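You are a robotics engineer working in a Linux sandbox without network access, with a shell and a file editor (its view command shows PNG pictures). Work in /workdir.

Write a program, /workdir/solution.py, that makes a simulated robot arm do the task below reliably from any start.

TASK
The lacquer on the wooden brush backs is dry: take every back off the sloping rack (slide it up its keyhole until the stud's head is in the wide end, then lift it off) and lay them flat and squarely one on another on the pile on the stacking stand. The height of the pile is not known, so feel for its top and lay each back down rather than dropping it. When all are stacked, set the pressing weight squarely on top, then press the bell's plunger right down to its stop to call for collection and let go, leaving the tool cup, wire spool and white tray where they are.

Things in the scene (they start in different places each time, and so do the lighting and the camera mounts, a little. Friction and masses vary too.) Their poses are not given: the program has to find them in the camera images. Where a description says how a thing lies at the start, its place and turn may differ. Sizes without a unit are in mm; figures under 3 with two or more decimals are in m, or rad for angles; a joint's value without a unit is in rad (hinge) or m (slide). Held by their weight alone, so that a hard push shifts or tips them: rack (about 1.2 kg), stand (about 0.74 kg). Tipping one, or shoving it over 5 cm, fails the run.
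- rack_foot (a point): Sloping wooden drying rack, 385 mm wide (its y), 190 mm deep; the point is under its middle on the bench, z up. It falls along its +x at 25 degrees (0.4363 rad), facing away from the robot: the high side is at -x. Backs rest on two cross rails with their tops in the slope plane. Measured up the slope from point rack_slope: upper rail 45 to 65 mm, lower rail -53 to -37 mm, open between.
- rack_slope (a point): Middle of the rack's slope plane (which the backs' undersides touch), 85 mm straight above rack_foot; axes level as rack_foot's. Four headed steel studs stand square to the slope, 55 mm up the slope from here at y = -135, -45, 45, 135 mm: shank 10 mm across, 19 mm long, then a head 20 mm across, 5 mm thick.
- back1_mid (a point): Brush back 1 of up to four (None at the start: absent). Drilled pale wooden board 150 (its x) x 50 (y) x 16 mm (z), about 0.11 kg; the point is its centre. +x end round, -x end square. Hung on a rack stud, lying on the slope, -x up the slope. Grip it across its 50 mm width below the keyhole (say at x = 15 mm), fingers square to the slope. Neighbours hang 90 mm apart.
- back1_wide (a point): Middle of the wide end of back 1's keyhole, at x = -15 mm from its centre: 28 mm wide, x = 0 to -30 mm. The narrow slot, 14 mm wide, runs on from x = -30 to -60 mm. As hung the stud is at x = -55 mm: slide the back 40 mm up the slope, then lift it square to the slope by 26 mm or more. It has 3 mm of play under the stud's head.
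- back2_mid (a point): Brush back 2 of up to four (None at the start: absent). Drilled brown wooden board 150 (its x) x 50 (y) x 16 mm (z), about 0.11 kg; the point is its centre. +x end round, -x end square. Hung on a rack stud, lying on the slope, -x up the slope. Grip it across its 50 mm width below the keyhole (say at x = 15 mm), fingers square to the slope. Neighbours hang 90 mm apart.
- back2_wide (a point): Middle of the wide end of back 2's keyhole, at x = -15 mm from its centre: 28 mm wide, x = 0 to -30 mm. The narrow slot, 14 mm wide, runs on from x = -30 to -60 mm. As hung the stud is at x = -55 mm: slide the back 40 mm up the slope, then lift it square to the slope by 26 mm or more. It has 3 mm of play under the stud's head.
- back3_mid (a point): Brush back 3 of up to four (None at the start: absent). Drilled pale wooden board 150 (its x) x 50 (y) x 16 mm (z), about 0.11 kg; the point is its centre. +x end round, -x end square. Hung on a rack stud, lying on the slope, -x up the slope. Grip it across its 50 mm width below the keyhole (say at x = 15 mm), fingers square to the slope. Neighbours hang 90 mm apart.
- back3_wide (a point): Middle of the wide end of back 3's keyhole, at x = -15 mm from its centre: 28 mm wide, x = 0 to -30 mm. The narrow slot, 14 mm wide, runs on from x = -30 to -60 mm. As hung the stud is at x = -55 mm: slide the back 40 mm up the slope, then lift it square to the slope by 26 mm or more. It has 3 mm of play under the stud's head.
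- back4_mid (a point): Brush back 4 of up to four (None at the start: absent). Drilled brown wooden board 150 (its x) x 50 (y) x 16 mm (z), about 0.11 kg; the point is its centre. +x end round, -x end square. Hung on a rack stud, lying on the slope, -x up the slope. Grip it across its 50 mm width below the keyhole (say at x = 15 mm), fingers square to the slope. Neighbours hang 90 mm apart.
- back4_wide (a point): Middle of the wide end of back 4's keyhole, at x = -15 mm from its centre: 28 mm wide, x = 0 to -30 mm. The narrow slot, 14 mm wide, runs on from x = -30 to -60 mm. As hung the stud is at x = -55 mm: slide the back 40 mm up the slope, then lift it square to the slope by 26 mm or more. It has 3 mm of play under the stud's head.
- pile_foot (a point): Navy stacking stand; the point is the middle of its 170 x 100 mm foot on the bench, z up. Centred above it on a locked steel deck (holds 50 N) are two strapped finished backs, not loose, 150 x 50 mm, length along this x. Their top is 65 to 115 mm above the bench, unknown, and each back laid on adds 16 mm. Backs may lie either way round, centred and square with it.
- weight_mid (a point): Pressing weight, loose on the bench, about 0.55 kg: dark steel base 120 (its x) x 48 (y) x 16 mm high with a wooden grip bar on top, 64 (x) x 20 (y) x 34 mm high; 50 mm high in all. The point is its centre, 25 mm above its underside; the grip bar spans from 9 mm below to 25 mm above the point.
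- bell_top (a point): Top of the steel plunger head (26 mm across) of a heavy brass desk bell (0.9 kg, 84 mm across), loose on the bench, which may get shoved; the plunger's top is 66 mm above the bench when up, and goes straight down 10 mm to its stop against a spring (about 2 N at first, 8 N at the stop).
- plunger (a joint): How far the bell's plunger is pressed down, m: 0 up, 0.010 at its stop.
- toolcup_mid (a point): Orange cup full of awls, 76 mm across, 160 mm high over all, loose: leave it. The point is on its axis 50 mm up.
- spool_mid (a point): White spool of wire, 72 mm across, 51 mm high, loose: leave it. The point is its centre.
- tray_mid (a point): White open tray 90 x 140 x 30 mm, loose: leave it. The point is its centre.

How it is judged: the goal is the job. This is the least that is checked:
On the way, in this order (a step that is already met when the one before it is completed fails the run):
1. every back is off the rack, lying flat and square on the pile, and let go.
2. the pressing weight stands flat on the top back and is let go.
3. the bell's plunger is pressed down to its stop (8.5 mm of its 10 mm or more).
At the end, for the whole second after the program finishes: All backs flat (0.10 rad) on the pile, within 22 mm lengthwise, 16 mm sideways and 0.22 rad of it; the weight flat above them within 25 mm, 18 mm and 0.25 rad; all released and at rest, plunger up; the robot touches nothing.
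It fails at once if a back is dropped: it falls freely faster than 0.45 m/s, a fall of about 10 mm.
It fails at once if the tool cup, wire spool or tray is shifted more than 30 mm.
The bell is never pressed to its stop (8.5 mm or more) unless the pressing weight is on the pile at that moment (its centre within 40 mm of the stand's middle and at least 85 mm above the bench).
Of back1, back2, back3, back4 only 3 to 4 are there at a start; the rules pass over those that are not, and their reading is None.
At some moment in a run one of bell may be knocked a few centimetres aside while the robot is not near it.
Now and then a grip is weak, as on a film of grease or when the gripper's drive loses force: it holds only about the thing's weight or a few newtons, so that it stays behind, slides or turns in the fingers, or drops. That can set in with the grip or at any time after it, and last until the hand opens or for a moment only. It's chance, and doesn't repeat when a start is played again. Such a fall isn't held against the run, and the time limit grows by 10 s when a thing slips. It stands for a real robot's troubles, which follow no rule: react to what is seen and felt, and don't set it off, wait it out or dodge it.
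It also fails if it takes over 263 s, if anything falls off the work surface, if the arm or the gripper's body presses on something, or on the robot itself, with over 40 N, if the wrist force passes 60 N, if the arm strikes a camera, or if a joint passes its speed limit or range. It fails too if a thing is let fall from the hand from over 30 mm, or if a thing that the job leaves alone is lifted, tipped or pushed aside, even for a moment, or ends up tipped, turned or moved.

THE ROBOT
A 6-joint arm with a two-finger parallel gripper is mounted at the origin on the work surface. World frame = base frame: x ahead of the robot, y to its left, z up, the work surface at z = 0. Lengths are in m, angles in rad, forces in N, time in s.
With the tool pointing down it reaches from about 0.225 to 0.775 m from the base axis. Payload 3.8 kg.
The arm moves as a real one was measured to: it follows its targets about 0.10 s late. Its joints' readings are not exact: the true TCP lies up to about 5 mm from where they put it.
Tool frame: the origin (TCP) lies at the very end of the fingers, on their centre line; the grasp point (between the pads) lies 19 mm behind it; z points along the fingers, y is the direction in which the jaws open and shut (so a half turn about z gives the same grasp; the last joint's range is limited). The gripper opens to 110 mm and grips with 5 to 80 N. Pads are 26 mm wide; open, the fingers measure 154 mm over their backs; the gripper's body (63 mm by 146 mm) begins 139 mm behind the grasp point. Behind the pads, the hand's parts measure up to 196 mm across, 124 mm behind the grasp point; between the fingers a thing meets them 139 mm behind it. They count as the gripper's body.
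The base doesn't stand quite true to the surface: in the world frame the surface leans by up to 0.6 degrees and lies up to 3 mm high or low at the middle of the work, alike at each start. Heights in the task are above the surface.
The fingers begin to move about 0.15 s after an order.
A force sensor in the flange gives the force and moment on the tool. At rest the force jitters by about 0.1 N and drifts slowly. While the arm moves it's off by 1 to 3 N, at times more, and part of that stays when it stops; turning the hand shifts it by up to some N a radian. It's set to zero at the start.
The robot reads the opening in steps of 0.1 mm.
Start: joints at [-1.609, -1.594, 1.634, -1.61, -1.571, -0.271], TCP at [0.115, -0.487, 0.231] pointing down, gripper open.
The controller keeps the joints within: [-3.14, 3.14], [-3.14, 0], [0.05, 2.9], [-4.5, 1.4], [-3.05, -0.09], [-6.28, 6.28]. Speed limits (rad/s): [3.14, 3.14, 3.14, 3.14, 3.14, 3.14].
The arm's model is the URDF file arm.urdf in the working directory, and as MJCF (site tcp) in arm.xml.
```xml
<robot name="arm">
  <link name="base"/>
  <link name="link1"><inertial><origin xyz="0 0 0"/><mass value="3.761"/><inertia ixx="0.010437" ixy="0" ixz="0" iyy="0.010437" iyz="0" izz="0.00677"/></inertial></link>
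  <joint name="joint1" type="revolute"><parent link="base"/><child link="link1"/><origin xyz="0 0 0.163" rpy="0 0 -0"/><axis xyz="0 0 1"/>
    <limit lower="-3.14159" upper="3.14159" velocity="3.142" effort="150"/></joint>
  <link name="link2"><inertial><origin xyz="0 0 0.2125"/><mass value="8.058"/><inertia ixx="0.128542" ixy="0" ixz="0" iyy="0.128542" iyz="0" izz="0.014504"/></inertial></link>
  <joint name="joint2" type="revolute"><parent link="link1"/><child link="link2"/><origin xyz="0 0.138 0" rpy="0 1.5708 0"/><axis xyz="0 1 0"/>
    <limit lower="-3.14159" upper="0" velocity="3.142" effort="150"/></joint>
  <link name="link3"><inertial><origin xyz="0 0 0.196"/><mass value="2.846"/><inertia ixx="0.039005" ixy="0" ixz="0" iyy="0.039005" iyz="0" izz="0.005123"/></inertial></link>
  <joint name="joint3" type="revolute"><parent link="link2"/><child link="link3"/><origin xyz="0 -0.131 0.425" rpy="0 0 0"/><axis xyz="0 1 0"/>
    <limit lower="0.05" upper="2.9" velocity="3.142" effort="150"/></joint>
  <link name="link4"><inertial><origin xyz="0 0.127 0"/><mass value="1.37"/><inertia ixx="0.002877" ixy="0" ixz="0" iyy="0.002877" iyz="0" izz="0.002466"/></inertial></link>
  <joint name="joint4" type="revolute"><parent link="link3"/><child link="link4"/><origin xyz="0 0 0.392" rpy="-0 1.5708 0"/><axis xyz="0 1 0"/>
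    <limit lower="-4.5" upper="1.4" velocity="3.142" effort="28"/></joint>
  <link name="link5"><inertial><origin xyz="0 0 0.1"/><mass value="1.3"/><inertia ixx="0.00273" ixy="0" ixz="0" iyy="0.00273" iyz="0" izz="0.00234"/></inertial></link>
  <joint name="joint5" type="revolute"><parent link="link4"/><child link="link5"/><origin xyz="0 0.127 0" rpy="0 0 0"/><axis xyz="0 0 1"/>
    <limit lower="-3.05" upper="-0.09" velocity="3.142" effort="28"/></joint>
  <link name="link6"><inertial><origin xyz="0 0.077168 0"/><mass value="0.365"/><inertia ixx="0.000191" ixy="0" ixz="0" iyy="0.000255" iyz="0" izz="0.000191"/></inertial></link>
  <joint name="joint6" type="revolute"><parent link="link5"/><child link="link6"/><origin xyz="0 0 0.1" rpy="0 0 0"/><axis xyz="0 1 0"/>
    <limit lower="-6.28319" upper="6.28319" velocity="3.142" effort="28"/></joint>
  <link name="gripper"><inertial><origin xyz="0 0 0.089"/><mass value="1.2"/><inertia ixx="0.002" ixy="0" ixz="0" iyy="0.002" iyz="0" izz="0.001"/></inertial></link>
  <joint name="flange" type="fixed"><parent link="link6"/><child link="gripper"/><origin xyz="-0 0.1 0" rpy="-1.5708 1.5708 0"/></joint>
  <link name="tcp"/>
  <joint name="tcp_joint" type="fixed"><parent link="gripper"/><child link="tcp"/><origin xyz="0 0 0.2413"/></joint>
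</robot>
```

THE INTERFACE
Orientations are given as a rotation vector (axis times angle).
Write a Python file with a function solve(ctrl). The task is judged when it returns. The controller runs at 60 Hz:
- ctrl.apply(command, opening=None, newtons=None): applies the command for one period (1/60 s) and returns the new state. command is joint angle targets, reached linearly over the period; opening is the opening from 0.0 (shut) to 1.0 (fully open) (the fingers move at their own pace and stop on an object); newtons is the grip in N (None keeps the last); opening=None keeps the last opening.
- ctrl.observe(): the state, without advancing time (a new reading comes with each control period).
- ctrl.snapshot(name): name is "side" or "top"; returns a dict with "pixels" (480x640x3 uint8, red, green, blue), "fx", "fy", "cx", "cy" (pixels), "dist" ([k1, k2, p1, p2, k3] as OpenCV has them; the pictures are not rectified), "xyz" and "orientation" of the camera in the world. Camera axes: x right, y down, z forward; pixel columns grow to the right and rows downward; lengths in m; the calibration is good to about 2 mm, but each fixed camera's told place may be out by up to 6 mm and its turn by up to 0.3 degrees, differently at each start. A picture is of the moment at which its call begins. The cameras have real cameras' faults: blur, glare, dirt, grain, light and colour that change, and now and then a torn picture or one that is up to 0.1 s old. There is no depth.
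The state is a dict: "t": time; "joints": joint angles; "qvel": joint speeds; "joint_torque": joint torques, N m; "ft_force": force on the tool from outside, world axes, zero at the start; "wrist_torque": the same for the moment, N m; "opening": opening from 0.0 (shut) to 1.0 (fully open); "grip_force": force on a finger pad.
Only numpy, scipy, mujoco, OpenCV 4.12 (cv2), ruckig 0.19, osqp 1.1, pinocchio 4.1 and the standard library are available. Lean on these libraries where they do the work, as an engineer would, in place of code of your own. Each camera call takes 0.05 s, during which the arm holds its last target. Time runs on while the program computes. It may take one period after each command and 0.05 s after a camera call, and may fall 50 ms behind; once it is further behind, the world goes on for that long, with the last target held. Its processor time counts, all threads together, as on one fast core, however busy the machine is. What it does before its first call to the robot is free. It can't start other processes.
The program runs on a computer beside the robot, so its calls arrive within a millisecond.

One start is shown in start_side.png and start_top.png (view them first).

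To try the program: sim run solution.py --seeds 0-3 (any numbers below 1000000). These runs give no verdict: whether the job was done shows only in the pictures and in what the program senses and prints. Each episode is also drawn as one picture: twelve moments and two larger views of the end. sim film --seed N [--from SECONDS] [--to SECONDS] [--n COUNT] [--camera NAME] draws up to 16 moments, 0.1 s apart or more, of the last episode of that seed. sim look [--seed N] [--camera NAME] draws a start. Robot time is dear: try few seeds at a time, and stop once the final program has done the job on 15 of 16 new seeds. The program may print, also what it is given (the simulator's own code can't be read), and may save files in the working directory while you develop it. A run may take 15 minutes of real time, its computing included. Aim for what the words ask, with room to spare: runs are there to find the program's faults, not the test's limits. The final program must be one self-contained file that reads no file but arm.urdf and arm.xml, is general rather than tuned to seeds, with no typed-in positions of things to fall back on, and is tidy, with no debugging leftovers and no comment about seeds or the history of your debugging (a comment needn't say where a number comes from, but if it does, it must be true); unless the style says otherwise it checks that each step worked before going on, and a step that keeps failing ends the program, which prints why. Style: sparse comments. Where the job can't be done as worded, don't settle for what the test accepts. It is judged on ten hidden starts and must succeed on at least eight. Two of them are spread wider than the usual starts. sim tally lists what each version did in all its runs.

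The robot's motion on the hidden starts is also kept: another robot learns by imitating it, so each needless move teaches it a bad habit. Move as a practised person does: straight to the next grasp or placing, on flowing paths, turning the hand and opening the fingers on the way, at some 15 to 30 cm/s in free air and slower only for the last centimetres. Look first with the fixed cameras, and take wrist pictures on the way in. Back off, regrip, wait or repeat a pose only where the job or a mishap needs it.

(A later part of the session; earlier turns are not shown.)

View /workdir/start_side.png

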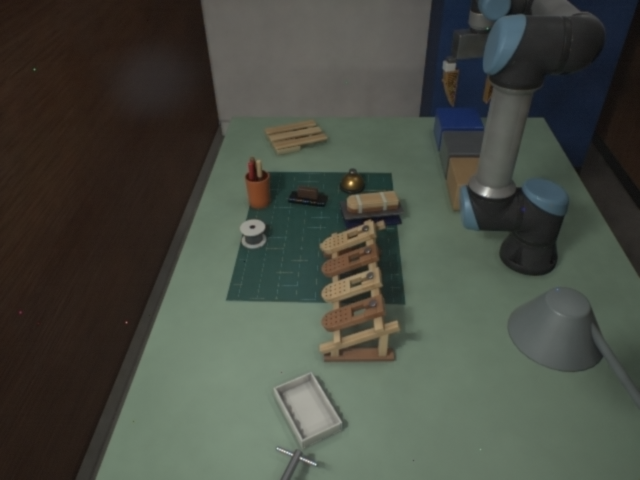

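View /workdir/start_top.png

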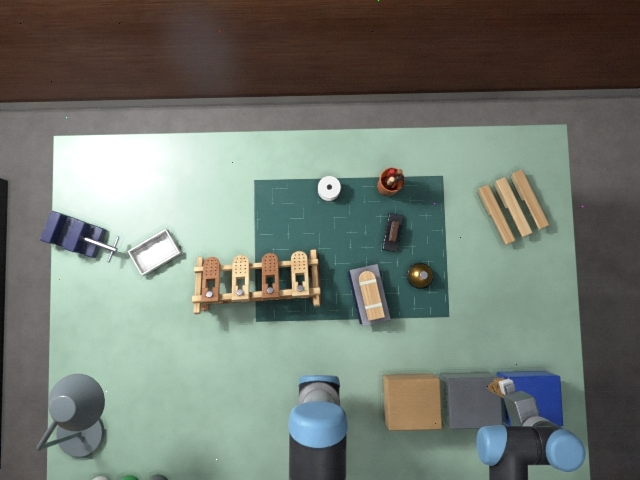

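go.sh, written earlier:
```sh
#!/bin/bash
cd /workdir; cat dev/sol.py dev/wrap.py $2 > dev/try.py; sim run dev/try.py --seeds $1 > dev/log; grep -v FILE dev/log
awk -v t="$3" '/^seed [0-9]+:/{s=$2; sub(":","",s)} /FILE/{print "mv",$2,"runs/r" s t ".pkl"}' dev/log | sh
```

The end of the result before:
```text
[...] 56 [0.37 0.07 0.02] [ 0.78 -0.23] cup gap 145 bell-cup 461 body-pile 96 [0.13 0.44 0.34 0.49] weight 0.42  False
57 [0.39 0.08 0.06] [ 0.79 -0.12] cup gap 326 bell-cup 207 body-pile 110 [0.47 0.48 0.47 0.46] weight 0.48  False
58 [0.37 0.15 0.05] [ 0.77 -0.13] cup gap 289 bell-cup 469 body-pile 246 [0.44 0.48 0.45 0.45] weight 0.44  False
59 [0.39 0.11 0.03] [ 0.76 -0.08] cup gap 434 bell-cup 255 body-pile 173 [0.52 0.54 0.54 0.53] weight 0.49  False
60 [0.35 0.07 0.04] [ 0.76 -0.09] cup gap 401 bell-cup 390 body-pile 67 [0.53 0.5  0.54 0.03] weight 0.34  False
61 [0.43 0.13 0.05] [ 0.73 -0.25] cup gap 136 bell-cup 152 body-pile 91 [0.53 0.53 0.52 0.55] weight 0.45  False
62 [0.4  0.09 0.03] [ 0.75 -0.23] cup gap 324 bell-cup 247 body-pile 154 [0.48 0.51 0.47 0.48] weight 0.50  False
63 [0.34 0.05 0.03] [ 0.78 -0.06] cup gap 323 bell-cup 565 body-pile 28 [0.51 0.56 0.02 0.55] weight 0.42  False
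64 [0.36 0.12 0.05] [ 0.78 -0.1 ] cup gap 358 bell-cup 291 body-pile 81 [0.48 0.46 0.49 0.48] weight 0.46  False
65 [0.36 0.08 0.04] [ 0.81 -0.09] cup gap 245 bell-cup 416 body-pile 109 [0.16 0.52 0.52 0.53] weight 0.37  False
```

```bash
cd /workdir; PYTHONPATH=dev python3 - <<'E'
from ed import Ed
e=Ed()
e.rep("self.weight = self.bell = None","self.weight = self.bell = self.cup = None")
e.rep('''    def open_bench''','''    def obstacles(self):
        cup = [] if self.cup is None else CUP_BULK.boxes_at(self.cup)
        return self.screens() + BELL_BULK.boxes_at(self.bell) + cup

    def open_bench''')
e.rep('''            raise Failure("cannot make out the bell")
''','''            raise Mishap("cannot make out the bell")
        # Often it stands beyond the arm's reach, and then it does not matter.
        guesses = candidates(CUP, views[0], 0, 0.1, [0.0], 2, self.open_bench())
        score, cup = best_fit(CUP, guesses, views, SLIDING, self.screens())
        self.cup = cup if score > SEEN else None
''')
for w in ("cannot make out the rack","cannot make out the stacking","cannot see the weight"): e.rep('Failure("'+w,'Mishap("'+w)
e.rep("self.hung(slot), views) > 0.28]","self.hung(slot), views) > PLAINLY_SEEN]")
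e.rep("SEEN = 0.22  # least likeness that counts as seeing a thing","SEEN, PLAINLY_SEEN = 0.2, 0.26  # least likeness that counts as seeing a thing")
e.rep("score < SEEN + 0.06 or","score < PLAINLY_SEEN or");e.rep("score > SEEN + 0.06 and","score > PLAINLY_SEEN and");e.rep("score - SEEN - 0.12","score - 0.34")
e.rep('''def sample(image''','''def crowding(points, boxes, margin):
    """How much of the margin round the boxes the points take up."""
    return intrusion(points, [(B, half + margin) for B, half in boxes]).max()


def sample(image''')
e.span("        scene, mishaps = self.scene, 0","                if scene.laid < scene.total:",'''        scene, surveyed, mishaps = self.scene, False, 0
        while True:
            try:
                lost = scene.total - scene.laid - len(scene.slots) - len(scene.strays)
                if not surveyed:
                    scene.survey()
                    surveyed = True
                elif (mishaps or lost) and not self.weight_set:
                    self.take_stock()
''')
e.span("        if stacked:\n            scene.find_weight","    def over(",'''        if stacked:
            before = scene.weight
            scene.find_weight(self.views, screens)
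            self.weight_set = scene.is_square(scene.weight)
            if scene.weight[2, 3] > BACK_THICK or distance(before, scene.weight) < 0.03:
                return
        scene.find_strays(self.views, screens)

''')
e.rep('''def at_height''','''def distance(A, B):
    return np.linalg.norm((A - B)[:3, 3])


def at_height''')
import re
e.s=re.sub(r'np\.linalg\.norm\(\(([\w.]+) - ([\w.]+)\)\[:3, 3\]\)',lambda m:m.group(0) if m.group(1)=='A' else f'distance({m.group(1)}, {m.group(2)})',e.s)
e.rep("np.linalg.norm(T[:3, 3] - last[:3, 3])","distance(T, last)")
e.span("        aimed = self.aim(grasp)\n","        laid, _ = self.lay",'''        scene.find_bell(self.views, arm.boxes())
        # Close by the bell or the cup, the hand opens less and keeps to the other side.
        options = [(BAR_OPEN, grasp), (0.038, grasp)] + [(0.038, grasp @ pose(y=y)) for y in (-0.003, 0.003)]
        width, entry = min(options, key=lambda option: self.tightness(*option, scene.obstacles()))
        aimed = self.aim(grasp)
        self.reach(self.aim(entry), width, max(OVER_CUP, scene.pile_top()[2, 3] + 0.025, grasp[2, 3] + 0.05))
        off = relative(aimed, arm.grip(BAR_WIDTH, 30.0, 7.0))[1, 3]
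        if abs(off) < 0.008:
            self.learn(grasp[:3, 1], off, 0.003)
''')
e.rep('''    def reach(''','''    @staticmethod
    def tightness(width, tool, obstacles):
        return crowding(transform(tool, hand_shape(width).points), obstacles, 0.012)

    def reach(''')
e.rep('''        top = pose(*head, yaw=heading(arm.target @ DOWN)) @ DOWN
''','''        yaws = heading(arm.target @ DOWN) + np.array([0, 0.4, -0.4, 0.8, -0.8, 1.2, -1.2, 1.57])
        top = min((pose(*head, yaw=yaw) @ DOWN for yaw in yaws),
                  key=lambda T: self.tightness(PINCH, moved(T, -BELL_TRAVEL * UP), scene.obstacles() + weight))
''')
e.rep("self.pinch_above = 0.004,","self.pinch_above = PINCH,");e.rep("BACK_OPEN, BAR_OPEN = 0.074, 0.048","BACK_OPEN, BAR_OPEN, PINCH = 0.074, 0.048, 0.004")
e.rep("scene.screens() + WEIGHT.boxes_at(scene.weight) + BELL.boxes_at(scene.bell)","scene.obstacles() + WEIGHT.boxes_at(scene.weight)")
e.rep("        for _ in range(40):\n","        for stops in range(40):\n");e.rep("if period < 18 and course","if not stops and period < 18 and course")
e.rep("awkwardness(held) > 4","awkwardness(held) > 1.5")
e.save()
E
sed -n '/^class Scene/,$p' dev/sol.py | grep -v '# DEV'
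```

```bash
cd /workdir; cat > dev/hook2.py <<'E'
def hook(job):
    arm=job.arm; tick=arm.tick; st=dict(n=0,seen=set(),c=0)
    def t(T=None):
        sc=job.scene; r=st.setdefault('r',np.random.default_rng(int(abs(sc.first_views[0].eye[0])*1e7)))
        st['c']=st['c']+1 if arm.held else 0
        k=sc.laid
        if arm.held and k not in st['seen']:
            if k==1 and st['c']==14: st['seen'].add(k); st['n']=r.integers(6,14); print('   HOOK slide',st['n'])
            if k==sc.total and st['c']==st.setdefault('w',r.choice([8,30])): st['seen'].add(k); st['n']=30; print('   HOOK weight',st['w'])
        if st['n']>0 and arm.held:
            st['n']-=1; w=arm.width; arm.width=arm.held+.002; tick(T); arm.width=w
        else: st['n']=0; tick(T)
    arm.tick=t
E
dev/go.sh 70-72 dev/hook2.py h | grep -v 'learn\|laid \[\|printed\|drawn\|^    bell'
```

```text
class Scene:
    """Where things are, as the cameras have it, with the bench at z = 0."""

    def __init__(self, ctrl):
        self.ctrl = ctrl
        self.shifts = {"top": np.zeros(2), "side": np.zeros(2)}
        self.rack = self.pile = self.weight = self.bell = self.cup = None
        self.first_views = []
        self.slots = []  # studs whose backs hang untouched
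        self.strays = []  # poses of backs that are neither there nor square on the pile
        self.total = self.laid = 0

    def look(self, count=1):
        shots = [[self.ctrl.snapshot(name) for name in self.shifts] for _ in range(count)]
        return [View(group, shift) for group, shift in zip(zip(*shots), self.shifts.values())]

    def hung(self, slot):
        return self.rack @ SLOPE_FRAME @ pose(y=STUD_Y[slot])

    def pile_top(self):
        return self.pile @ pose(z=self.laid * BACK_THICK)

    def screens(self):
        bench = -self.pile[2, 3]
        stack = Shape().block(BACK_CORE, -BACK_THICK, self.laid * BACK_THICK)
        stack.block(rectangle(-0.085, 0.085, -0.05, 0.05), bench, bench + 0.012)
        backs = [box for slot in self.slots for box in BACK.boxes_at(self.hung(slot))]
        return RACK.boxes_at(self.rack) + backs + PILE.boxes_at(self.pile) + stack.boxes_at(self.pile)

    def obstacles(self):
        cup = [] if self.cup is None else CUP_BULK.boxes_at(self.cup)
        return self.screens() + BELL_BULK.boxes_at(self.bell) + cup

    def open_bench(self):
        return outside((self.rack, 0.10, 0.20), (self.pile, 0.09, 0.055))

    def survey(self):
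        views = self.first_views = self.look(3)
        self.find_rack(views)
        self.find_pile(views)
        self.find_weight(views)
        if not self.find_bell(views):
            raise Mishap("cannot make out the bell")
        # Often it stands beyond the arm's reach, and then it does not matter.
        guesses = candidates(CUP, views[0], 0, 0.1, [0.0], 2, self.open_bench())
        score, cup = best_fit(CUP, guesses, views, SLIDING, self.screens())
        self.cup = cup if score > SEEN else None

    def find_rack(self, views):
        top, side = views
        shape = FULL_RACK
        guesses = candidates(shape, top, 0, 0.095, np.arange(-0.72, 0.73, 0.06), 2)
        _, self.rack = best_fit(shape, guesses, [top], PLANAR)
        told = [view.centre for view in views]
        side.centre = side.centre + best_shift(shape, self.rack, side)
        self.slots = [slot for slot in range(4) if likeness(BACK, self.hung(slot), views) > PLAINLY_SEEN]
        self.total, shape = len(self.slots), rack_shape(self.slots)
        fits = [fit(shape, self.rack, [view], PLANAR, reaches=(1.5, 1, 1)) for view in views]
        # Each camera is off by some mm: settle between them and make both agree on the rack.
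        middle = SLOPE_FRAME[:3, 3]
        pixels = [view.project(transform(T, middle)) for view, T in zip(views, fits)]
        places = []
        for view, centre, pixel in zip(views, told, pixels):
            view.centre = centre
            ray = view.axes @ np.r_[(pixel - centre) / view.focal, 1]
            places.append(view.eye + ray * (middle[2] - view.eye[2]) / ray[2])
        x, y, _ = places[0] + (places[1] - places[0]) * [0.55, 0.35, 0]
        self.rack = pose(x, y, 0, 0.7 * heading(fits[0]) + 0.3 * heading(fits[1]))
        for name, view, pixel in zip(self.shifts, views, pixels):
            shift = pixel - view.project(transform(self.rack, middle))
            view.centre = view.centre + shift
            self.shifts[name] = self.shifts[name] + shift
        if len(self.slots) < 3 or likeness(shape, self.rack, views) < SEEN:
            raise Mishap("cannot make out the rack with three or four backs")

    def find_pile(self, views):
        top = views[0]
        spots = candidates(PILE, top, 0.09, -0.012, np.arange(-1.5, 1.6, 0.1), 2, outside((self.rack, 0.11, 0.21)))
        _, T = best_fit(PILE, spots, [top], PLANAR)
        _, T = best_fit(PILE, [T, T @ HALF_TURN], [top], PLANAR)
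        guesses = [along_ray(T, top, height) for height in np.linspace(0.068, 0.112, 5)]
        score, self.pile = best_fit(PILE, guesses, views, LEVEL)
        if score < SEEN:
            raise Mishap("cannot make out the stacking stand")

    def find_weight(self, views, screens=()):
        guesses = candidates(WEIGHT, views[0], 0, 0.02, np.arange(0, np.pi, 0.16), 3, self.open_bench())
        if self.laid:
            guesses += [self.pile_top() @ pose(x, y) for x, y in product((-0.015, 0, 0.015), (-0.01, 0, 0.01))]
        score, self.weight = best_fit(WEIGHT, guesses, views, PLANAR, self.screens() + list(screens))
        if score < SEEN:
            raise Mishap("cannot see the weight standing upright")

    def find_bell(self, views, screens=()):
        """Whether the bell is seen; once known, it is sought within a knock of where it was."""
        allowed = self.open_bench() if self.bell is None else within(self.bell, 0.11)
        guesses = candidates(BELL, views[0], 0, 0.012, [0.0], 4, allowed)
        screens = self.screens() + list(screens)
        score, T = best_fit(BELL, guesses, views, SLIDING, screens)
        if score < PLAINLY_SEEN or views[0].visible(BELL, T, screens).mean() < 0.5:
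            return False
        self.bell = T
        return True

    def is_square(self, T):
        """Whether a back or the weight lies well on the top of the pile."""
        E = relative(self.pile_top(), T)
        return np.all(np.abs(E[:3, 3]) < (0.014, 0.009, 0.007)) and abs(E[1, 0]) < 0.12 and E[2, 2] > 0.99

    def stud_through(self, T):
        """The slot whose stud is in the keyhole of a back at T, if any."""
        for slot in range(4):
            x, y, z = transform(relative(T, self.hung(slot)), [STUD_X, 0, 0])
            if -0.065 < x < 0.003 and abs(y) < 0.014 and -0.018 < z < 0.008:
                return slot
        return None

    def find_strays(self, views, arm_boxes):
        """Account for every back after a mishap: on the pile, on its stud or fallen."""
        self.rack = fit(rack_shape(self.slots), self.rack, views, PLANAR, arm_boxes, (1.5, 1, 1))
        screens = self.screens() + arm_boxes
        seats = [self.hung(slot) @ pose(x) for slot in range(4) if slot not in self.slots
                 for x in np.arange(-0.048, 0.001, 0.012)]
        score, T = best_fit(BACK, seats, views, PLANAR, screens)
        # Flat on the rails is likelier than any other pose that fits as well.
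        found = [(score + 0.04, T)] + self.fallen(views, screens)
        strays, evidence = [], []
        for score, T in sorted(found, key=lambda pair: -pair[0]):
            if score > PLAINLY_SEEN and all(np.linalg.norm((T - other)[:2, 3]) > 0.08 for other in strays):
                strays.append(T)
                evidence.append(score - 0.34)
        evidence += [-0.12] * self.total
        # Backs not on the pile must be somewhere else, so both sightings are weighed together.
        taken = self.total - len(self.slots)
        tops = {count: self.top_back(count, views, arm_boxes)
                for count in range(max(self.laid - 1, 0), min(self.laid + 1, taken) + 1)}
        self.laid = max(tops, key=lambda n: tops[n][0] + sum(evidence[:taken - n]) - 0.08 * (n < self.laid))
        self.strays = strays[:taken - self.laid]
        if self.laid < taken and not strays:
            raise Mishap("a back is nowhere to be seen")
        top = tops[self.laid][1]
        if self.laid and not self.is_square(top @ pose(z=BACK_THICK)):
            self.strays.insert(0, top)
            self.laid -= 1

    def top_back(self, count, views, screens):
        """Likeness and pose of the pile's top, supposing that `count` backs lie on it."""
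        if count == 0:
            return likeness(PILE, self.pile, views, screens) - 0.05, self.pile
        top = self.pile @ pose(z=(count - 1) * BACK_THICK)
        places = product((-0.018, 0, 0.018), (-0.012, 0, 0.012), (0, np.pi))
        guesses = [top @ pose(x, y, 0, yaw) for x, y, yaw in places]
        guesses += candidates(BACK, views[0], top[2, 3], BACK_THICK, ALL_ROUND, 2, within(top, 0.05))
        # Placed by the top view alone, so that the side view is left to judge the height.
        _, T = best_fit(BACK, guesses, views[:1], PLANAR, screens)
        T = fit(BACK, T, views, PLANAR, screens, (1,))
        return likeness(BACK, T, views, screens), T

    def fallen(self, views, screens):
        """Scored poses of things like a back that were not there at the start."""
        found = []
        allowed = outside(*[(self.hung(slot), 0.03, 0.015) for slot in self.slots], (self.pile, 0.03, 0.025))
        for guess in candidates(BACK, views[0], 0.05, BACK_THICK, ALL_ROUND, 6, allowed):
            guess = fit(BACK, guess, views[:1], PLANAR)
            if likeness(BACK, guess, views[:1]) < likeness(BACK, guess, self.first_views[:1]) + 0.06:
                continue
            score, T = best_fit(BACK, tumbles(guess, views), views, FREE, screens)
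            flat = along_ray(guess, views[0], 0)
            flat_score, flat = best_fit(BACK, [flat, flat @ HALF_TURN], views, PLANAR, screens)
            if flat_score > score - 0.03:
                found.append((flat_score, flat))
            elif intrusion(transform(T, BACK.points), screens).mean() < 0.002:
                found.append((score, T))
        return found


# ---------------------------------------------------------------- the arm

LINK_BOXES = (("link2", (0, 0, 0.21), (0.06, 0.07, 0.28)), ("link3", (0, 0, 0.2), (0.045, 0.055, 0.25)),
              ("link4", (0, 0.11, 0), (0.045, 0.065, 0.06)), ("link6", (0, 0.045, 0), (0.045, 0.11, 0.045)))


@lru_cache
def hand_shape(width):
    """The hand in the tool frame, with its wedge-shaped fingers."""
    shape = Shape().prism(rectangle(-0.032, 0.032, -0.085, 0.085), -0.24, -0.143)
    for side in (-1, 1):
        depths = np.linspace(0, 0.143, 14)
        sections = [rectangle(-0.013, 0.013, *sorted(side * (width / 2 + np.array([0, thick]))))
                    for thick in np.minimum(0.004 + 0.48 * depths, 0.043)]
        for section, depth in zip(sections, depths):
            shape.rim(section, -depth)
        shape.block(sections[2], -0.04, 0).block(sections[-1], -0.143, -0.04)
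    return shape


class Arm:
    def __init__(self, ctrl):
        self.model = mujoco.MjModel.from_xml_path("arm.xml")
        self.data = mujoco.MjData(self.model)
        self.ctrl = ctrl
        self.states = [ctrl.observe()]
        self.joints = np.array(self.states[0]["joints"])
        self.target = self.forward(self.joints)
        self.width, self.newtons = STROKE, 20.0
        self.pinch_above = np.inf  # height at which to shut the fingers in passing
        self.held = None  # width of the thing in the hand
        self.load = 0.0  # and its weight
        self.zero = np.zeros(3)  # force reading just before the last touch

    def forward(self, joints):
        self.data.qpos[:] = joints
        mujoco.mj_kinematics(self.model, self.data)
        T = np.eye(4)
        T[:3, :3], T[:3, 3] = self.data.site_xmat[0].reshape(3, 3), self.data.site_xpos[0]
        return T

    def inverse(self, T):
        joints, J = self.joints.copy(), np.zeros((6, 6))
        for _ in range(30):
            now = self.forward(joints)
            error = np.r_[T[:3, 3] - now[:3, 3], turn_between(now, T)]
            if np.abs(error).max() < 1e-5:
                low, high = self.model.jnt_range.T
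                if np.all((joints > low + 0.02) & (joints < high - 0.02)):
                    return joints
                break
            mujoco.mj_comPos(self.model, self.data)
            mujoco.mj_jacSite(self.model, self.data, J[:3], J[3:], 0)
            step = np.linalg.solve(J, error)
            joints += step / max(1.0, np.abs(step).max() / 0.4)
        raise Failure(f"{T[:3, 3].round(3)} is out of reach")

    def at_ease(self, T):
        """Whether T can be reached with the elbow still well bent."""
        try:
            return self.inverse(T)[2] > 0.55
        except Failure:
            return False

    def eased(self, T):
        """T with the hand no more upright than its reach demands."""
        upright = Rotation.align_vectors(-UP, T[:3, 2])[0].as_rotvec()
        options = [moved(T, 0, share * upright) for share in np.linspace(0, 1, 6)]
        return next((option for option in options if self.at_ease(option)), options[-1])

    def actual(self):
        return self.forward(self.states[-1]["joints"])

    def gap(self):
        return self.states[-1]["opening"] * STROKE

    def reading(self, key, count=3, age=0):
        return np.mean([s[key] for s in self.states[-count - age:][:count]], 0)

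    def tick(self, T=None):
        if T is not None:
            joints = self.inverse(T)
            periods = int(np.abs(joints - self.joints).max() / (JOINT_SPEED * DT)) + 1
            for between in np.linspace(self.joints, joints, periods + 1)[1:-1]:
                self.states.append(self.ctrl.apply(between))
            self.joints, self.target = joints, T
        if self.target[2, 3] > self.pinch_above:
            self.width, self.pinch_above = PINCH, np.inf
        self.states.append(self.ctrl.apply(self.joints, self.width / STROKE, self.newtons))

    def wait(self, seconds):
        for _ in range(round(seconds / DT)):
            self.tick()

    def boxes(self, T=None):
        """Rough boxes round the arm and hand, as they are or with the tool at T."""
        tool = self.forward(self.joints if T is None else self.inverse(T))
        boxes = hand_shape(self.width).boxes_at(tool)
        for name, centre, half in LINK_BOXES:
            body, B = self.data.body(name), np.eye(4)
            B[:3, :3], B[:3, 3] = body.xmat.reshape(3, 3), body.xpos
            boxes.append((B @ pose(*centre), np.array(half)))
        return boxes

    def path(self, legs, blend):
        """A pose and the count of legs done for each period, with ends and corners smoothed."""
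        start = last = self.target
        times, knots = [0.0], [np.zeros(6)]
        for T, speed in legs:
            span = max(distance(T, last) / speed,
                       np.linalg.norm(turn_between(last, T)) / TURN_SPEED, DT)
            times.append(times[-1] + span)
            knots.append(np.r_[T[:3, 3] - start[:3, 3], turn_between(start, T)])
            last = T
        window = np.hanning(round(blend / DT) + 2)[1:-1]
        t = np.arange(2 - len(window), times[-1] / DT + len(window)) * DT
        track = [np.convolve(np.interp(t, times, column), window / window.sum(), "valid")
                 for column in np.c_[knots, np.arange(len(knots))].T]
        return ((moved(start, row[:3], row[3:6]), min(int(row[6]), len(legs) - 1)) for row in np.transpose(track))

    def halt(self):
        here = self.actual()
        self.tick(moved(here, 0.0001 * unit((self.target - here)[:3, 3])))
        self.wait(0.15)

    def shift(self, *legs):
< truncated lines 303-435 >
...The bell has been rung")
                    return
                mishaps = 0
            except Mishap as mishap:
                mishaps += 1
                if mishaps == TRIES:
                    raise Failure(f"{TRIES} mishaps in a row, the last: {mishap}") from mishap
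                print(f"Mishap: {mishap}")

    def take_stock(self):
        """Let go, stand aside and see where a mishap has left things."""
        scene = self.scene
        stacked = scene.laid == scene.total
        self.arm.release(BAR_OPEN if stacked else BACK_OPEN)
        around = patch((-0.1, 0, 0.1), (-0.08, 0, 0.08), 0.03)
        source = (transform(scene.weight, around) if stacked else
                  transform(scene.rack, patch((-0.15, 0, 0.15), np.linspace(-0.25, 0.2, 5), 0.05)))
        self.views, screens = self.look_at(np.r_[source, transform(scene.pile, around)], 3)
        if stacked:
            before = scene.weight
            scene.find_weight(self.views, screens)
            self.weight_set = scene.is_square(scene.weight)
            if scene.weight[2, 3] > BACK_THICK or distance(before, scene.weight) < 0.03:
                return
        scene.find_strays(self.views, screens)

    def over(self, goal, height, drop=0.03):
        """Legs up to `height`, across, and on to the goal's own axis, `drop` short of it."""
        start = self.arm.target
        entry = goal @ pose(z=-drop)
        legs = [(at_height(start, height), FAST)] if start[2, 3] < height else []
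        if entry[2, 3] < height:
            legs.append((self.arm.eased(at_height(entry, height)), FAST))
        return legs + [(entry, FAST)]

    def look_at(self, points, count):
        """Views in which the top camera sees the points, from the spot least out of the way."""
        arm, eye = self.arm, self.scene.first_views[0].eye
        if hidden(points, eye, arm.boxes()).any():
            here, height = arm.target, self.safe_height()
            level = pose(yaw=heading(here @ DOWN)) @ DOWN
            ends = np.array([here[:2, 3], points.mean(0)[:2]])
            spots = [moved(level, [r * np.cos(a), r * np.sin(a), height])
                     for r, a in product(np.arange(0.3, 0.7, 0.04), np.arange(-1.3, 0.7, 0.09))]
            spots.sort(key=lambda T: np.linalg.norm(T[:2, 3] - ends, axis=1) @ (1, 1.3))
            spot = next((T for T in spots if not hidden(points, eye, arm.boxes(T)).any()), spots[-1])
            clear = here @ pose(z=-np.clip(height - here[2, 3], 0, 0.03))
            if not arm.move((clear, NEAR), (arm.eased(at_height(clear, height)), FAST), (spot, FAST)):
                raise Mishap("bumped into something while standing aside")
            arm.wait(0.1)
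        return self.scene.look(count), arm.boxes()

    def safe_height(self):
        return max(OVER_CUP + 0.02, self.scene.pile_top()[2, 3] + WEIGHT_HEIGHT + 0.025)

    @staticmethod
    def tightness(width, tool, obstacles):
        return crowding(transform(tool, hand_shape(width).points), obstacles, 0.012)

    def reach(self, grasp, width, height, care=0.02):
        """Bring the open hand to a grasp, slowly over the last `care` metres."""
        arm = self.arm
        arm.width = width
        if not arm.move(*self.over(grasp, height, care + 0.02), (grasp @ pose(z=-care), NEAR), (grasp, 2 * SLOW)):
            if distance(arm.target, grasp) > 0.008:
                raise Mishap("the fingers met something on the way in")
            arm.shift((arm.target @ pose(z=-0.002), SLOW))

    def feel_rail(self, grasp, height):
        """Come in by way of the lower rail, whose top is level with the backs' undersides."""
        arm, slope = self.arm, self.aim(self.scene.rack @ SLOPE_FRAME)
        along, normal = slope[:3, 0], slope[:3, 2]
        rail = moved(grasp, (LOWER_RAIL_X - relative(slope, grasp)[0, 3]) * along - TIP_Z * normal)
        arm.width = 0.08
        if arm.move(*self.over(rail, height, 0.035), (moved(rail, 0.022 * normal), NEAR),
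                    (moved(rail, 0.008 * normal), 2 * SLOW), (moved(rail, -0.014 * normal), 2 * CREEP)):
            raise Mishap("the fingers did not find the rail")
        error = (arm.target - rail)[:3, 3] @ normal
        if error > 0.011:
            raise Mishap("the fingers met something above the rail")
        self.learn(normal, error, 0.0003)
        self.rail_felt = True
        arm.shift((moved(arm.target, TIP_Z * normal), SLOW), (moved(grasp, error * normal), NEAR))

    def unhook(self, back, slot, height):
        """Grip a back on its stud. Returns the tool's pose on it and the legs that take it off."""
        arm, seat = self.arm, self.scene.hung(slot)
        # Square to the slope is out of reach on a far rack; then the hand stays more upright.
        options = [hold_on_back(GRIP_X, lean) for lean in np.linspace(0, -SLOPE, 12)]
        held = next((H for H in options if arm.at_ease(back @ pose(0.01, 0, 0.035) @ H)), options[-1])
        held = relative(back, least_turn(arm.target, [back @ held, back @ held @ HALF_TURN]))
        if self.rail_felt:
            self.reach(self.aim(back @ held), BACK_OPEN, height)
        else:
            self.feel_rail(self.aim(back @ held), height)
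        aimed = arm.target
        centred = arm.grip(BACK_WIDTH, 20.0, 1.5)
        self.learn(seat[:3, 1], (centred - aimed)[:3, 3] @ seat[:3, 1], 0.001)
        slid = moved(seat @ pose(STUD_X - WIDE_X, 0, 0.0005) @ held, (centred - back @ held)[:3, 3])
        return held, [(centred, SLOW), (slid, 0.08), (moved(slid, 0.008 * seat[:3, 2]), 1.3 * SLOW),
                      (moved(slid, 0.038 * seat[:3, 2]), 0.11)]

    def pick_up(self, back, height):
        """Grip a fallen back where there is room for the hand. Returns the same as unhook."""
        arm, scene = self.arm, self.scene
        obstacles = scene.obstacles() + WEIGHT.boxes_at(scene.weight)
        hand = hand_shape(BACK_OPEN).points

        def clash(points, *shifts):
            swept = [points + shift for a, b in zip((0 * UP, *shifts), shifts) for shift in np.linspace(a, b, 9)]
            return np.maximum(intrusion(np.concatenate(swept), obstacles) - 0.001, 0).sum()

        def awkwardness(held):
            tool = back @ held
            return (10 * clash(transform(tool, hand), -0.06 * tool[:3, 2]) + 8 * abs(held[0, 3] - GRIP_X)
                    + 3 + tool[2, 2] + 2 * held[2, 2] + 2 * (not arm.at_ease(tool)))

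        holds = [hold_on_back(x, lean) for x, lean in product(GRIP_X + np.arange(-5, 4) * 0.013, np.linspace(-0.6, 0.6, 5))]
        held = min((relative(back, least_turn(DOWN, [back @ H, back @ H @ HALF_TURN])) for H in holds), key=awkwardness)
        if awkwardness(held) > 1.5:
            raise Failure("a back has fallen where the hand cannot get at it")
        # From under a rail or the deck it has to be drawn out before it can be lifted.
        both = np.r_[transform(back, BACK.points), transform(back @ held, hand)]
        draws = [np.r_[xy, 0.003] for radius in (0, 0.012, 0.025, 0.05, 0.08, 0.12)
                 for xy in arc(0, 0, radius, heading(back), heading(back) + 2 * np.pi, 8)]
        draw = min(draws, key=lambda d: clash(both, d, d + 0.06 * UP, d + 0.12 * UP) + 0.3 * np.linalg.norm(d))
        self.reach(self.aim(back @ held), BACK_OPEN, height, max(0.1 - back[2, 3], 0.02))
        drawn = moved(arm.grip(BACK_WIDTH, 20.0, 1.5), draw + 0.008 * unit(draw * [1, 1, 0]))
        return held, [(drawn, 2 * SLOW), (at_height(drawn, max(drawn[2, 3] + 0.02, 0.14)), 0.1)]

    def lay(self, held, legs, height):
        """Carry the thing in the hand to the pile and let go once the pile bears it.

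        Returns its pose there and the height at which the pile was felt.
        """
        arm, scene = self.arm, self.scene
        top = self.aim(scene.pile_top())
        if self.pile_felt is None:
            above, near, below = max(PILE_RANGE[1] + 0.006 - scene.pile[2, 3], 0.018), 0.005, scene.pile[2, 3] - PILE_RANGE[0] + 0.012
        else:
            top = at_height(top, self.pile_felt + scene.laid * BACK_THICK)
            above, near, below = 0.018, 0.003, 0.022
        start, lifted = arm.target, legs[-1][0]
        goal = least_turn(lifted, [top @ held, top @ HALF_TURN @ held])
        height = max(height + held[2, 3], goal[2, 3] + above + 0.02)
        carry = [(arm.eased(at_height(lifted, max(height, lifted[2, 3]))), FAST), (at_height(goal, height), FAST)]
        floor = moved(goal, -below * UP)
        descent = [(moved(goal, above * UP), NEAR), (moved(goal, near * UP), SLOW), (floor, CREEP)]
        touched = not arm.move(*legs, *carry, *descent)
        for _ in range(TRIES):
            if np.linalg.norm((arm.target - goal)[:2, 3]) < 0.003:
                break
            if distance(arm.target, start) < distance(lifted, start):
                self.put_back(start, held)
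                raise Mishap("it caught as it was lifted")
            height += 0.025
            arm.shift((at_height(arm.target, height), NEAR))
            touched = not arm.move((at_height(goal, height), NEAR), (descent[0][0], SLOW), *descent[1:])
        else:
            raise Failure("the way to the pile is blocked")
        if (arm.target - goal)[2, 3] > 0.005:
            # Met early: it may have turned in the fingers, so press it flat.
            arm.press(moved(goal, 0.002 * UP), CREEP, 12.0)
            if (arm.reading("ft_force") - arm.zero)[2] < 1.0:
                touched = not arm.move((floor, CREEP))
        error = (arm.target - goal)[2, 3]
        arm.release(arm.held + 0.024)
        if not touched:
            raise Mishap("the top of the pile was not felt")
        return scene.pile_top() @ relative(top, goal) @ np.linalg.inv(held), top[2, 3] + error

    def put_back(self, start, held):
        """Lower a thing that has snagged to the surface it was gripped on."""
        normal = (start @ np.linalg.inv(held))[:3, 2]
        lift = (self.arm.target - start)[:3, 3] @ normal
        self.arm.shift((moved(self.arm.target, -min(lift, 0.002) * normal), SLOW))
        if lift > 0.004:
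            self.arm.wait(0.3)
            self.arm.move((moved(self.arm.target, (0.002 - lift) * normal), SLOW))

    def note_height(self, felt):
        """Take in the height at which a back came to rest; touch overrules the cameras."""
        scene = self.scene
        felt -= scene.laid * BACK_THICK
        if self.pile_sure and abs(felt - self.pile_felt + BACK_THICK) < 0.004 and scene.laid:
            print("The pile is one back short")
            scene.laid -= 1
            felt += BACK_THICK
        error = felt - self.aim(scene.pile)[2, 3]
        self.pile_sure = abs(error) < 0.014
        if not self.pile_sure:
            scene.pile = along_ray(scene.pile, scene.first_views[0], np.clip(scene.pile[2, 3] + error, *PILE_RANGE))
        elif self.pile_felt is None:
            self.learn(UP, error, 0.004)
        self.pile_felt = felt

    def check_laid(self, shape, T):
        """The jaws fix all but its lengthwise place, and that the side camera sees past the hand."""
        self.views = self.scene.look()
        side, screens = self.views[1:], self.scene.screens() + self.arm.boxes()
        scores = [best_fit(shape, [T @ pose(x)], side, SIDEWAYS, screens)[0] for x in np.arange(-3, 4) * 0.007]
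        if max(scores) > max(max(scores[2:5]) + 0.03, SEEN):
            raise Mishap("it does not look square on the pile")

    def stack_back(self):
        scene = self.scene
        if scene.strays:
            back, height = scene.strays.pop(0), self.safe_height()
        else:
            back, height = scene.hung(scene.slots.pop(0)), max(OVER_RACK, scene.pile_top()[2, 3] + 0.025)
        slot = scene.stud_through(back)
        if slot is None:
            laid, felt = self.lay(*self.pick_up(back, height), OVER_CUP + 0.07 * abs(back[2, 0]))
        else:
            laid, felt = self.lay(*self.unhook(back, slot, height), OVER_RACK)
        laid = relative(scene.pile_top(), laid)
        if slot is not None:
            self.note_height(felt)
        self.check_laid(BACK, scene.pile_top() @ laid)
        scene.laid += 1

    def set_weight(self):
        arm, scene = self.arm, self.scene
        grasp = scene.weight @ pose(z=0.026) @ DOWN
        grasp = least_turn(arm.target, [grasp, grasp @ HALF_TURN])
        scene.find_bell(self.views, arm.boxes())
        # Close by the bell or the cup, the hand opens less and keeps to the other side.
        options = [(BAR_OPEN, grasp), (0.038, grasp)] + [(0.038, grasp @ pose(y=y)) for y in (-0.003, 0.003)]
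        width, entry = min(options, key=lambda option: self.tightness(*option, scene.obstacles()))
        aimed = self.aim(grasp)
        self.reach(self.aim(entry), width, max(OVER_CUP, scene.pile_top()[2, 3] + 0.025, grasp[2, 3] + 0.05))
        off = relative(aimed, arm.grip(BAR_WIDTH, 30.0, 7.0))[1, 3]
        if abs(off) < 0.008:
            self.learn(grasp[:3, 1], off, 0.003)
        laid, _ = self.lay(relative(scene.weight, grasp), [(moved(arm.target, 0.02 * UP), 0.1)], OVER_CUP)
        self.check_laid(WEIGHT, laid)
        self.weight_set = True

    def ring_bell(self, again):
        arm, scene = self.arm, self.scene
        weight = WEIGHT.boxes_at(scene.pile_top())
        arm.pinch_above = scene.pile_top()[2, 3] + WEIGHT_HEIGHT + 0.008
        # The bell may have been knocked aside, so it is found anew at the last moment.
        if again or not scene.find_bell(self.views, arm.boxes() + weight):
            ring = np.c_[arc(0, 0, 0.11 if again else 0.05), np.full(12, 0.02)]
            views, screens = self.look_at(transform(scene.bell, np.r_[ring, ring / 2]), 3 if again else 1)
            if not scene.find_bell(views, screens + weight):
                raise Mishap("it is not in sight")
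        head = self.aim(scene.bell)[:3, 3] + BELL_HEIGHT * UP
        yaws = heading(arm.target @ DOWN) + np.array([0, 0.4, -0.4, 0.8, -0.8, 1.2, -1.2, 1.57])
        top = min((pose(*head, yaw=yaw) @ DOWN for yaw in yaws),
                  key=lambda T: self.tightness(PINCH, moved(T, -BELL_TRAVEL * UP), scene.obstacles() + weight))
        if not arm.move(*self.over(top, self.safe_height()), (moved(top, 0.01 * UP), NEAR)):
            raise Mishap("the fingers met something on the way in")
        arm.zero = arm.reading("ft_force", 6)
        first = len(arm.states)
        stopped = arm.press(moved(top, -(BELL_TRAVEL + 0.009) * UP), 2 * CREEP, 14.0)
        depth = (top - arm.target)[2, 3]
        spring = [s["ft_force"][2] - arm.zero[2] for s in arm.states[first:]
                  if 0.003 < (arm.forward(s["joints"]) - arm.target)[2, 3] < 0.007]
        arm.shift((moved(top, 0.04 * UP), NEAR))
        arm.wait(0.2)
        if not (stopped and depth > 0 and spring and np.mean(spring) > 2.5):
            raise Mishap("the plunger's spring and stop were not felt")


def solve(ctrl):
    try:
        Job(ctrl).run()
    except Failure as failure:
        print(f"Stopped: {failure}")
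```

```text
seed 70: ran (94.6 s, 27.1 s of it while the program computed)
  peaks (forces smoothed over 0.04 s; joint_speed as a share of its limit): {'wrist_N': 22.14, 'joint_speed': 0.54}
    weight 0.34 [ 0.508 -0.265  0.   ]
       jolt t=5.67 pace 0.020 [0.6 0.4 3.5]
       jolt t=12.13 pace 0.010 [-0.3 -0.3  3. ]
       lay err -1.1 True
    Back 1 of 3 is on the pile
       HOOK slide 12
       jolt t=16.93 pace 0.082 [-0.  -0.3 -3.9]
       jolt t=20.30 pace 0.010 [ 0.3 -0.   2.3]
       lay err 0.7 True
    Mishap: it does not look square on the pile
       t=20.5 [ 0.548 -0.109  0.1  ]
       found [(0.18, 0.628, 0.115, 0.085, [0.42, 0.06, 0.91]), (0.5, 0.608, 0.393, 0.085, [0.42, 0.03, 0.91]), (0.36, 0.573, 0.19, 0.083, [0.88, -0.26, 0.4]), (0.37, 0.568, 0.146, 0.154, [0.67, -0.43, 0.6]), (0.43, 0.56, 0.239, 0.137, [0.9, -0.28, 0.34])]
       tops {0: 0.41, 1: 0.5, 2: 0.56}
       square? [24.5 -1.7  0. ] -0.006
       pick [0.009 0.    0.004] [ 0.  0. -1.] 0.0
       draw [0.    0.    0.003]
       jolt t=32.59 pace 0.010 [-0.2  0.5  4.9]
       lay err -0.1 True
    Back 1 of 3 is on the pile
       pick [ 0.009 -0.     0.007] [ 0.3  -0.   -0.96] 0.1
       draw [0.079 0.011 0.003]
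    Mishap: it slipped out of the fingers
       t=42.3 [0.682 0.316 0.216]
       found [(0.1, 0.594, 0.208, 0.094, [0.42, 0.06, 0.91]), (0.48, 0.694, 0.328, 0.086, [0.37, -0.09, 0.92]), (0.43, 0.628, 0.253, 0.071, [0.78, -0.28, 0.56]), (0.33, 0.635, 0.122, 0.0, [0.0, 0.0, 1.0]), (0.39, 0.635, 0.161, 0.074, [-0.67, 0.09, 0.74]), (0.36, 0.642, 0.201, 0.0, [0.0, 0.0, 1.0])]
       tops {0: 0.35, 1: 0.41, 2: 0.47}
       square? [-1.2 -0.9  0. ] -0.002
       pick [ 0.009 -0.     0.007] [ 0.3   0.   -0.96] 0.09
       draw [0.    0.    0.003]
       jolt t=53.48 pace 0.100 [-0.2  0.  -7.7]
       soft t=54.52 [ 0.9 -0.7  1.9]
    Mishap: it caught as it was lifted
       t=54.5 [0.703 0.316 0.1  ]
       found [(0.11, 0.604, 0.303, 0.082, [0.42, 0.06, 0.91]), (0.46, 0.692, 0.328, 0.087, [0.35, -0.08, 0.93]), (0.37, 0.648, 0.261, 0.0, [0.0, 0.0, 1.0]), (0.32, 0.635, 0.121, 0.0, [0.0, 0.0, 1.0]), (0.33, 0.612, 0.094, 0.09, [-0.22, -0.06, 0.97]), (0.38, 0.634, 0.155, 0.073, [-0.66, 0.14, 0.74]), (0.36, 0.641, 0.196, 0.0, [0.0, 0.0, 1.0])]
       tops {0: 0.37, 1: 0.44, 2: 0.5}
       square? [-1.  -0.9  0. ] -0.004
       pick [0.009 0.    0.007] [ 0.3  -0.   -0.96] 0.09
       draw [0.    0.    0.003]
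       jolt t=67.08 pace 0.100 [-1.2 -0.1 -7.7]
       soft t=68.11 [-1.2 -0.3  2.3]
    Mishap: it caught as it was lifted
       t=68.1 [0.7   0.317 0.101]
       found [(0.11, 0.604, 0.303, 0.082, [0.42, 0.07, 0.91]), (0.46, 0.691, 0.328, 0.087, [0.36, -0.08, 0.93]), (0.42, 0.627, 0.253, 0.071, [0.78, -0.29, 0.56]), (0.34, 0.612, 0.093, 0.09, [-0.23, -0.07, 0.97]), (0.41, 0.605, 0.108, 0.118, [0.53, -0.57, 0.63]), (0.39, 0.603, 0.149, 0.17, [0.52, -0.54, 0.66]), (0.37, 0.642, 0.196, 0.0, [0.0, 0.0, 1.0])]
       tops {0: 0.39, 1: 0.47, 2: 0.53}
       square? [-0.8 -1.2  0. ] -0.005
       pick [0.009 0.    0.007] [ 0.3  -0.   -0.96] 0.09
       draw [0.    0.    0.003]
    Mishap: it slipped out of the fingers
       t=80.0 [0.667 0.221 0.212]
       found [(0.22, 0.61, 0.309, 0.08, [0.42, 0.06, 0.91]), (0.42, 0.659, 0.27, 0.069, [0.09, -0.54, 0.84]), (0.41, 0.586, 0.105, 0.184, [0.59, -0.42, 0.69]), (0.41, 0.59, 0.076, 0.163, [0.6, -0.48, 0.65]), (0.42, 0.595, 0.047, 0.137, [0.59, -0.43, 0.68]), (0.38, 0.593, 0.183, 0.113, [0.72, 0.18, 0.67]), (0.36, 0.613, 0.154, 0.104, [-0.69, -0.21, 0.69])]
       tops {0: 0.37, 1: 0.47, 2: 0.53}
       square? [-0.9 -1.1  0. ] -0.005
       pick [-0.004  0.     0.007] [ 0.3  -0.   -0.96] 0.34
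       draw [-0.023  0.011  0.003]
       jolt t=87.79 pace 0.134 [-0.3  0.7 -0.3]
       jolt t=88.21 pace 0.109 [ 0.7  0.4 -0. ]
       jolt t=88.61 pace 0.098 [-0.2  0.8  0.5]
       jolt t=88.99 pace 0.087 [0.6 0.1 0.3]
       jolt t=89.38 pace 0.083 [ 0.5 -0.5 -0.5]
       jolt t=89.76 pace 0.079 [-0.8  0.1 -0.4]
       jolt t=90.16 pace 0.079 [-0.3  0.2 -0.1]
       jolt t=90.54 pace 0.070 [-0.  -0.2  0.7]
       jolt t=90.92 pace 0.065 [-0.  -0.   0.2]
       jolt t=91.31 pace 0.062 [-0.4 -0.  -0.1]
       jolt t=91.69 pace 0.058 [-0.1 -0.5  0.2]
       jolt t=92.08 pace 0.055 [-0.  -0.   0.7]
       jolt t=92.46 pace 0.053 [-0.1 -0.5  0.2]
       jolt t=92.84 pace 0.051 [-0.   0.6 -0.1]
       jolt t=93.22 pace 0.049 [0.4 0.6 0.2]
    Stopped: 5 mishaps in a row, the last: the fingers met something on the way in
seed 71: ran (68.03 s, 5.17 s of it while the program computed)
  peaks (forces smoothed over 0.04 s; joint_speed as a share of its limit): {'wrist_N': 15.27, 'joint_speed': 0.51}
    weight 0.45 [ 0.609 -0.37   0.   ]
       jolt t=4.95 pace 0.020 [0.9 0.1 3.6]
    Mishap: it slipped out of the fingers
       t=7.4 [0.451 0.119 0.131]
       found [(0.42, 0.463, 0.12, 0.085, [0.42, 0.02, 0.91])]
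       tops {0: 0.4, 1: 0.26}
       jolt t=16.47 pace 0.010 [-0.4  1.1  4.6]
       lay err -0.8 True
    Back 1 of 4 is on the pile
       HOOK slide 8
       jolt t=20.85 pace 0.075 [-1.5 -0.2 -3.1]
       jolt t=23.75 pace 0.010 [-0.5  0.1  3.5]
       lay err 0.6 True
    Mishap: it does not look square on the pile
       t=24.0 [ 0.42  -0.098  0.117]
       found [(0.14, 0.472, 0.111, 0.083, [0.42, 0.02, 0.91]), (0.35, 0.433, -0.072, 0.05, [-0.22, -0.28, 0.93])]
       tops {0: 0.33, 1: 0.43, 2: 0.47}
       square? [17.5 -2.7  0. ] -0.003
       pick [ 0.009 -0.     0.004] [ 0.  0. -1.] 0.0
       draw [0.    0.    0.003]
       jolt t=33.83 pace 0.010 [-0.3 -0.2  0.7]
       lay err -0.3 True
    Back 2 of 4 is on the pile
       jolt t=41.60 pace 0.010 [-0.6  0.3  2.5]
       lay err -3.0 True
    Back 3 of 4 is on the pile
       jolt t=49.73 pace 0.010 [-0.9 -0.4  3. ]
       lay err 0.4 True
    Back 4 of 4 is on the pile
       HOOK weight 8
    Mishap: it slipped out of the fingers
       t=54.7 [ 0.607 -0.368  0.204]
    weight 0.45 [ 0.608 -0.369  0.   ]
       square? [ 237.6 -239.7 -159.9] 0.891
       jolt t=62.27 pace 0.010 [-0.6  1.2  6.6]
       lay err 0.5 True
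    The weight is on the pile
       bell depth 12.9 spring 6.6
    The bell has been rung
seed 72: ran (51.4 s, 1.12 s of it while the program computed)
  peaks (forces smoothed over 0.04 s; joint_speed as a share of its limit): {'wrist_N': 20.73, 'joint_speed': 0.48}
    weight 0.34 [ 0.534 -0.269  0.   ]
       jolt t=5.01 pace 0.020 [0.8 0.5 4.5]
       jolt t=10.06 pace 0.010 [ 0.3 -0.3  1.2]
       lay err -2.4 True
    Back 1 of 4 is on the pile
       HOOK slide 6
       jolt t=16.73 pace 0.010 [-0.8  0.7  0.2]
       lay err 1.4 True
    Back 2 of 4 is on the pile
       jolt t=24.46 pace 0.010 [-0.3  0.5  2.8]
       lay err -4.2 True
    Back 3 of 4 is on the pile
       jolt t=32.46 pace 0.010 [-0.1  0.   2.7]
       lay err 0.4 True
    Back 4 of 4 is on the pile
       HOOK weight 30
    Mishap: it slipped out of the fingers
       t=37.6 [ 0.503 -0.22   0.226]
    weight 0.32 [ 0.549 -0.281  0.   ]
       square? [ 142.1 -156.  -166.3] 0.951
       jolt t=45.62 pace 0.010 [-0.3  0.1  5.9]
       lay err 0.7 True
    The weight is on the pile
       bell depth 10.7 spring 6.5
    The bell has been rung
3 run
```

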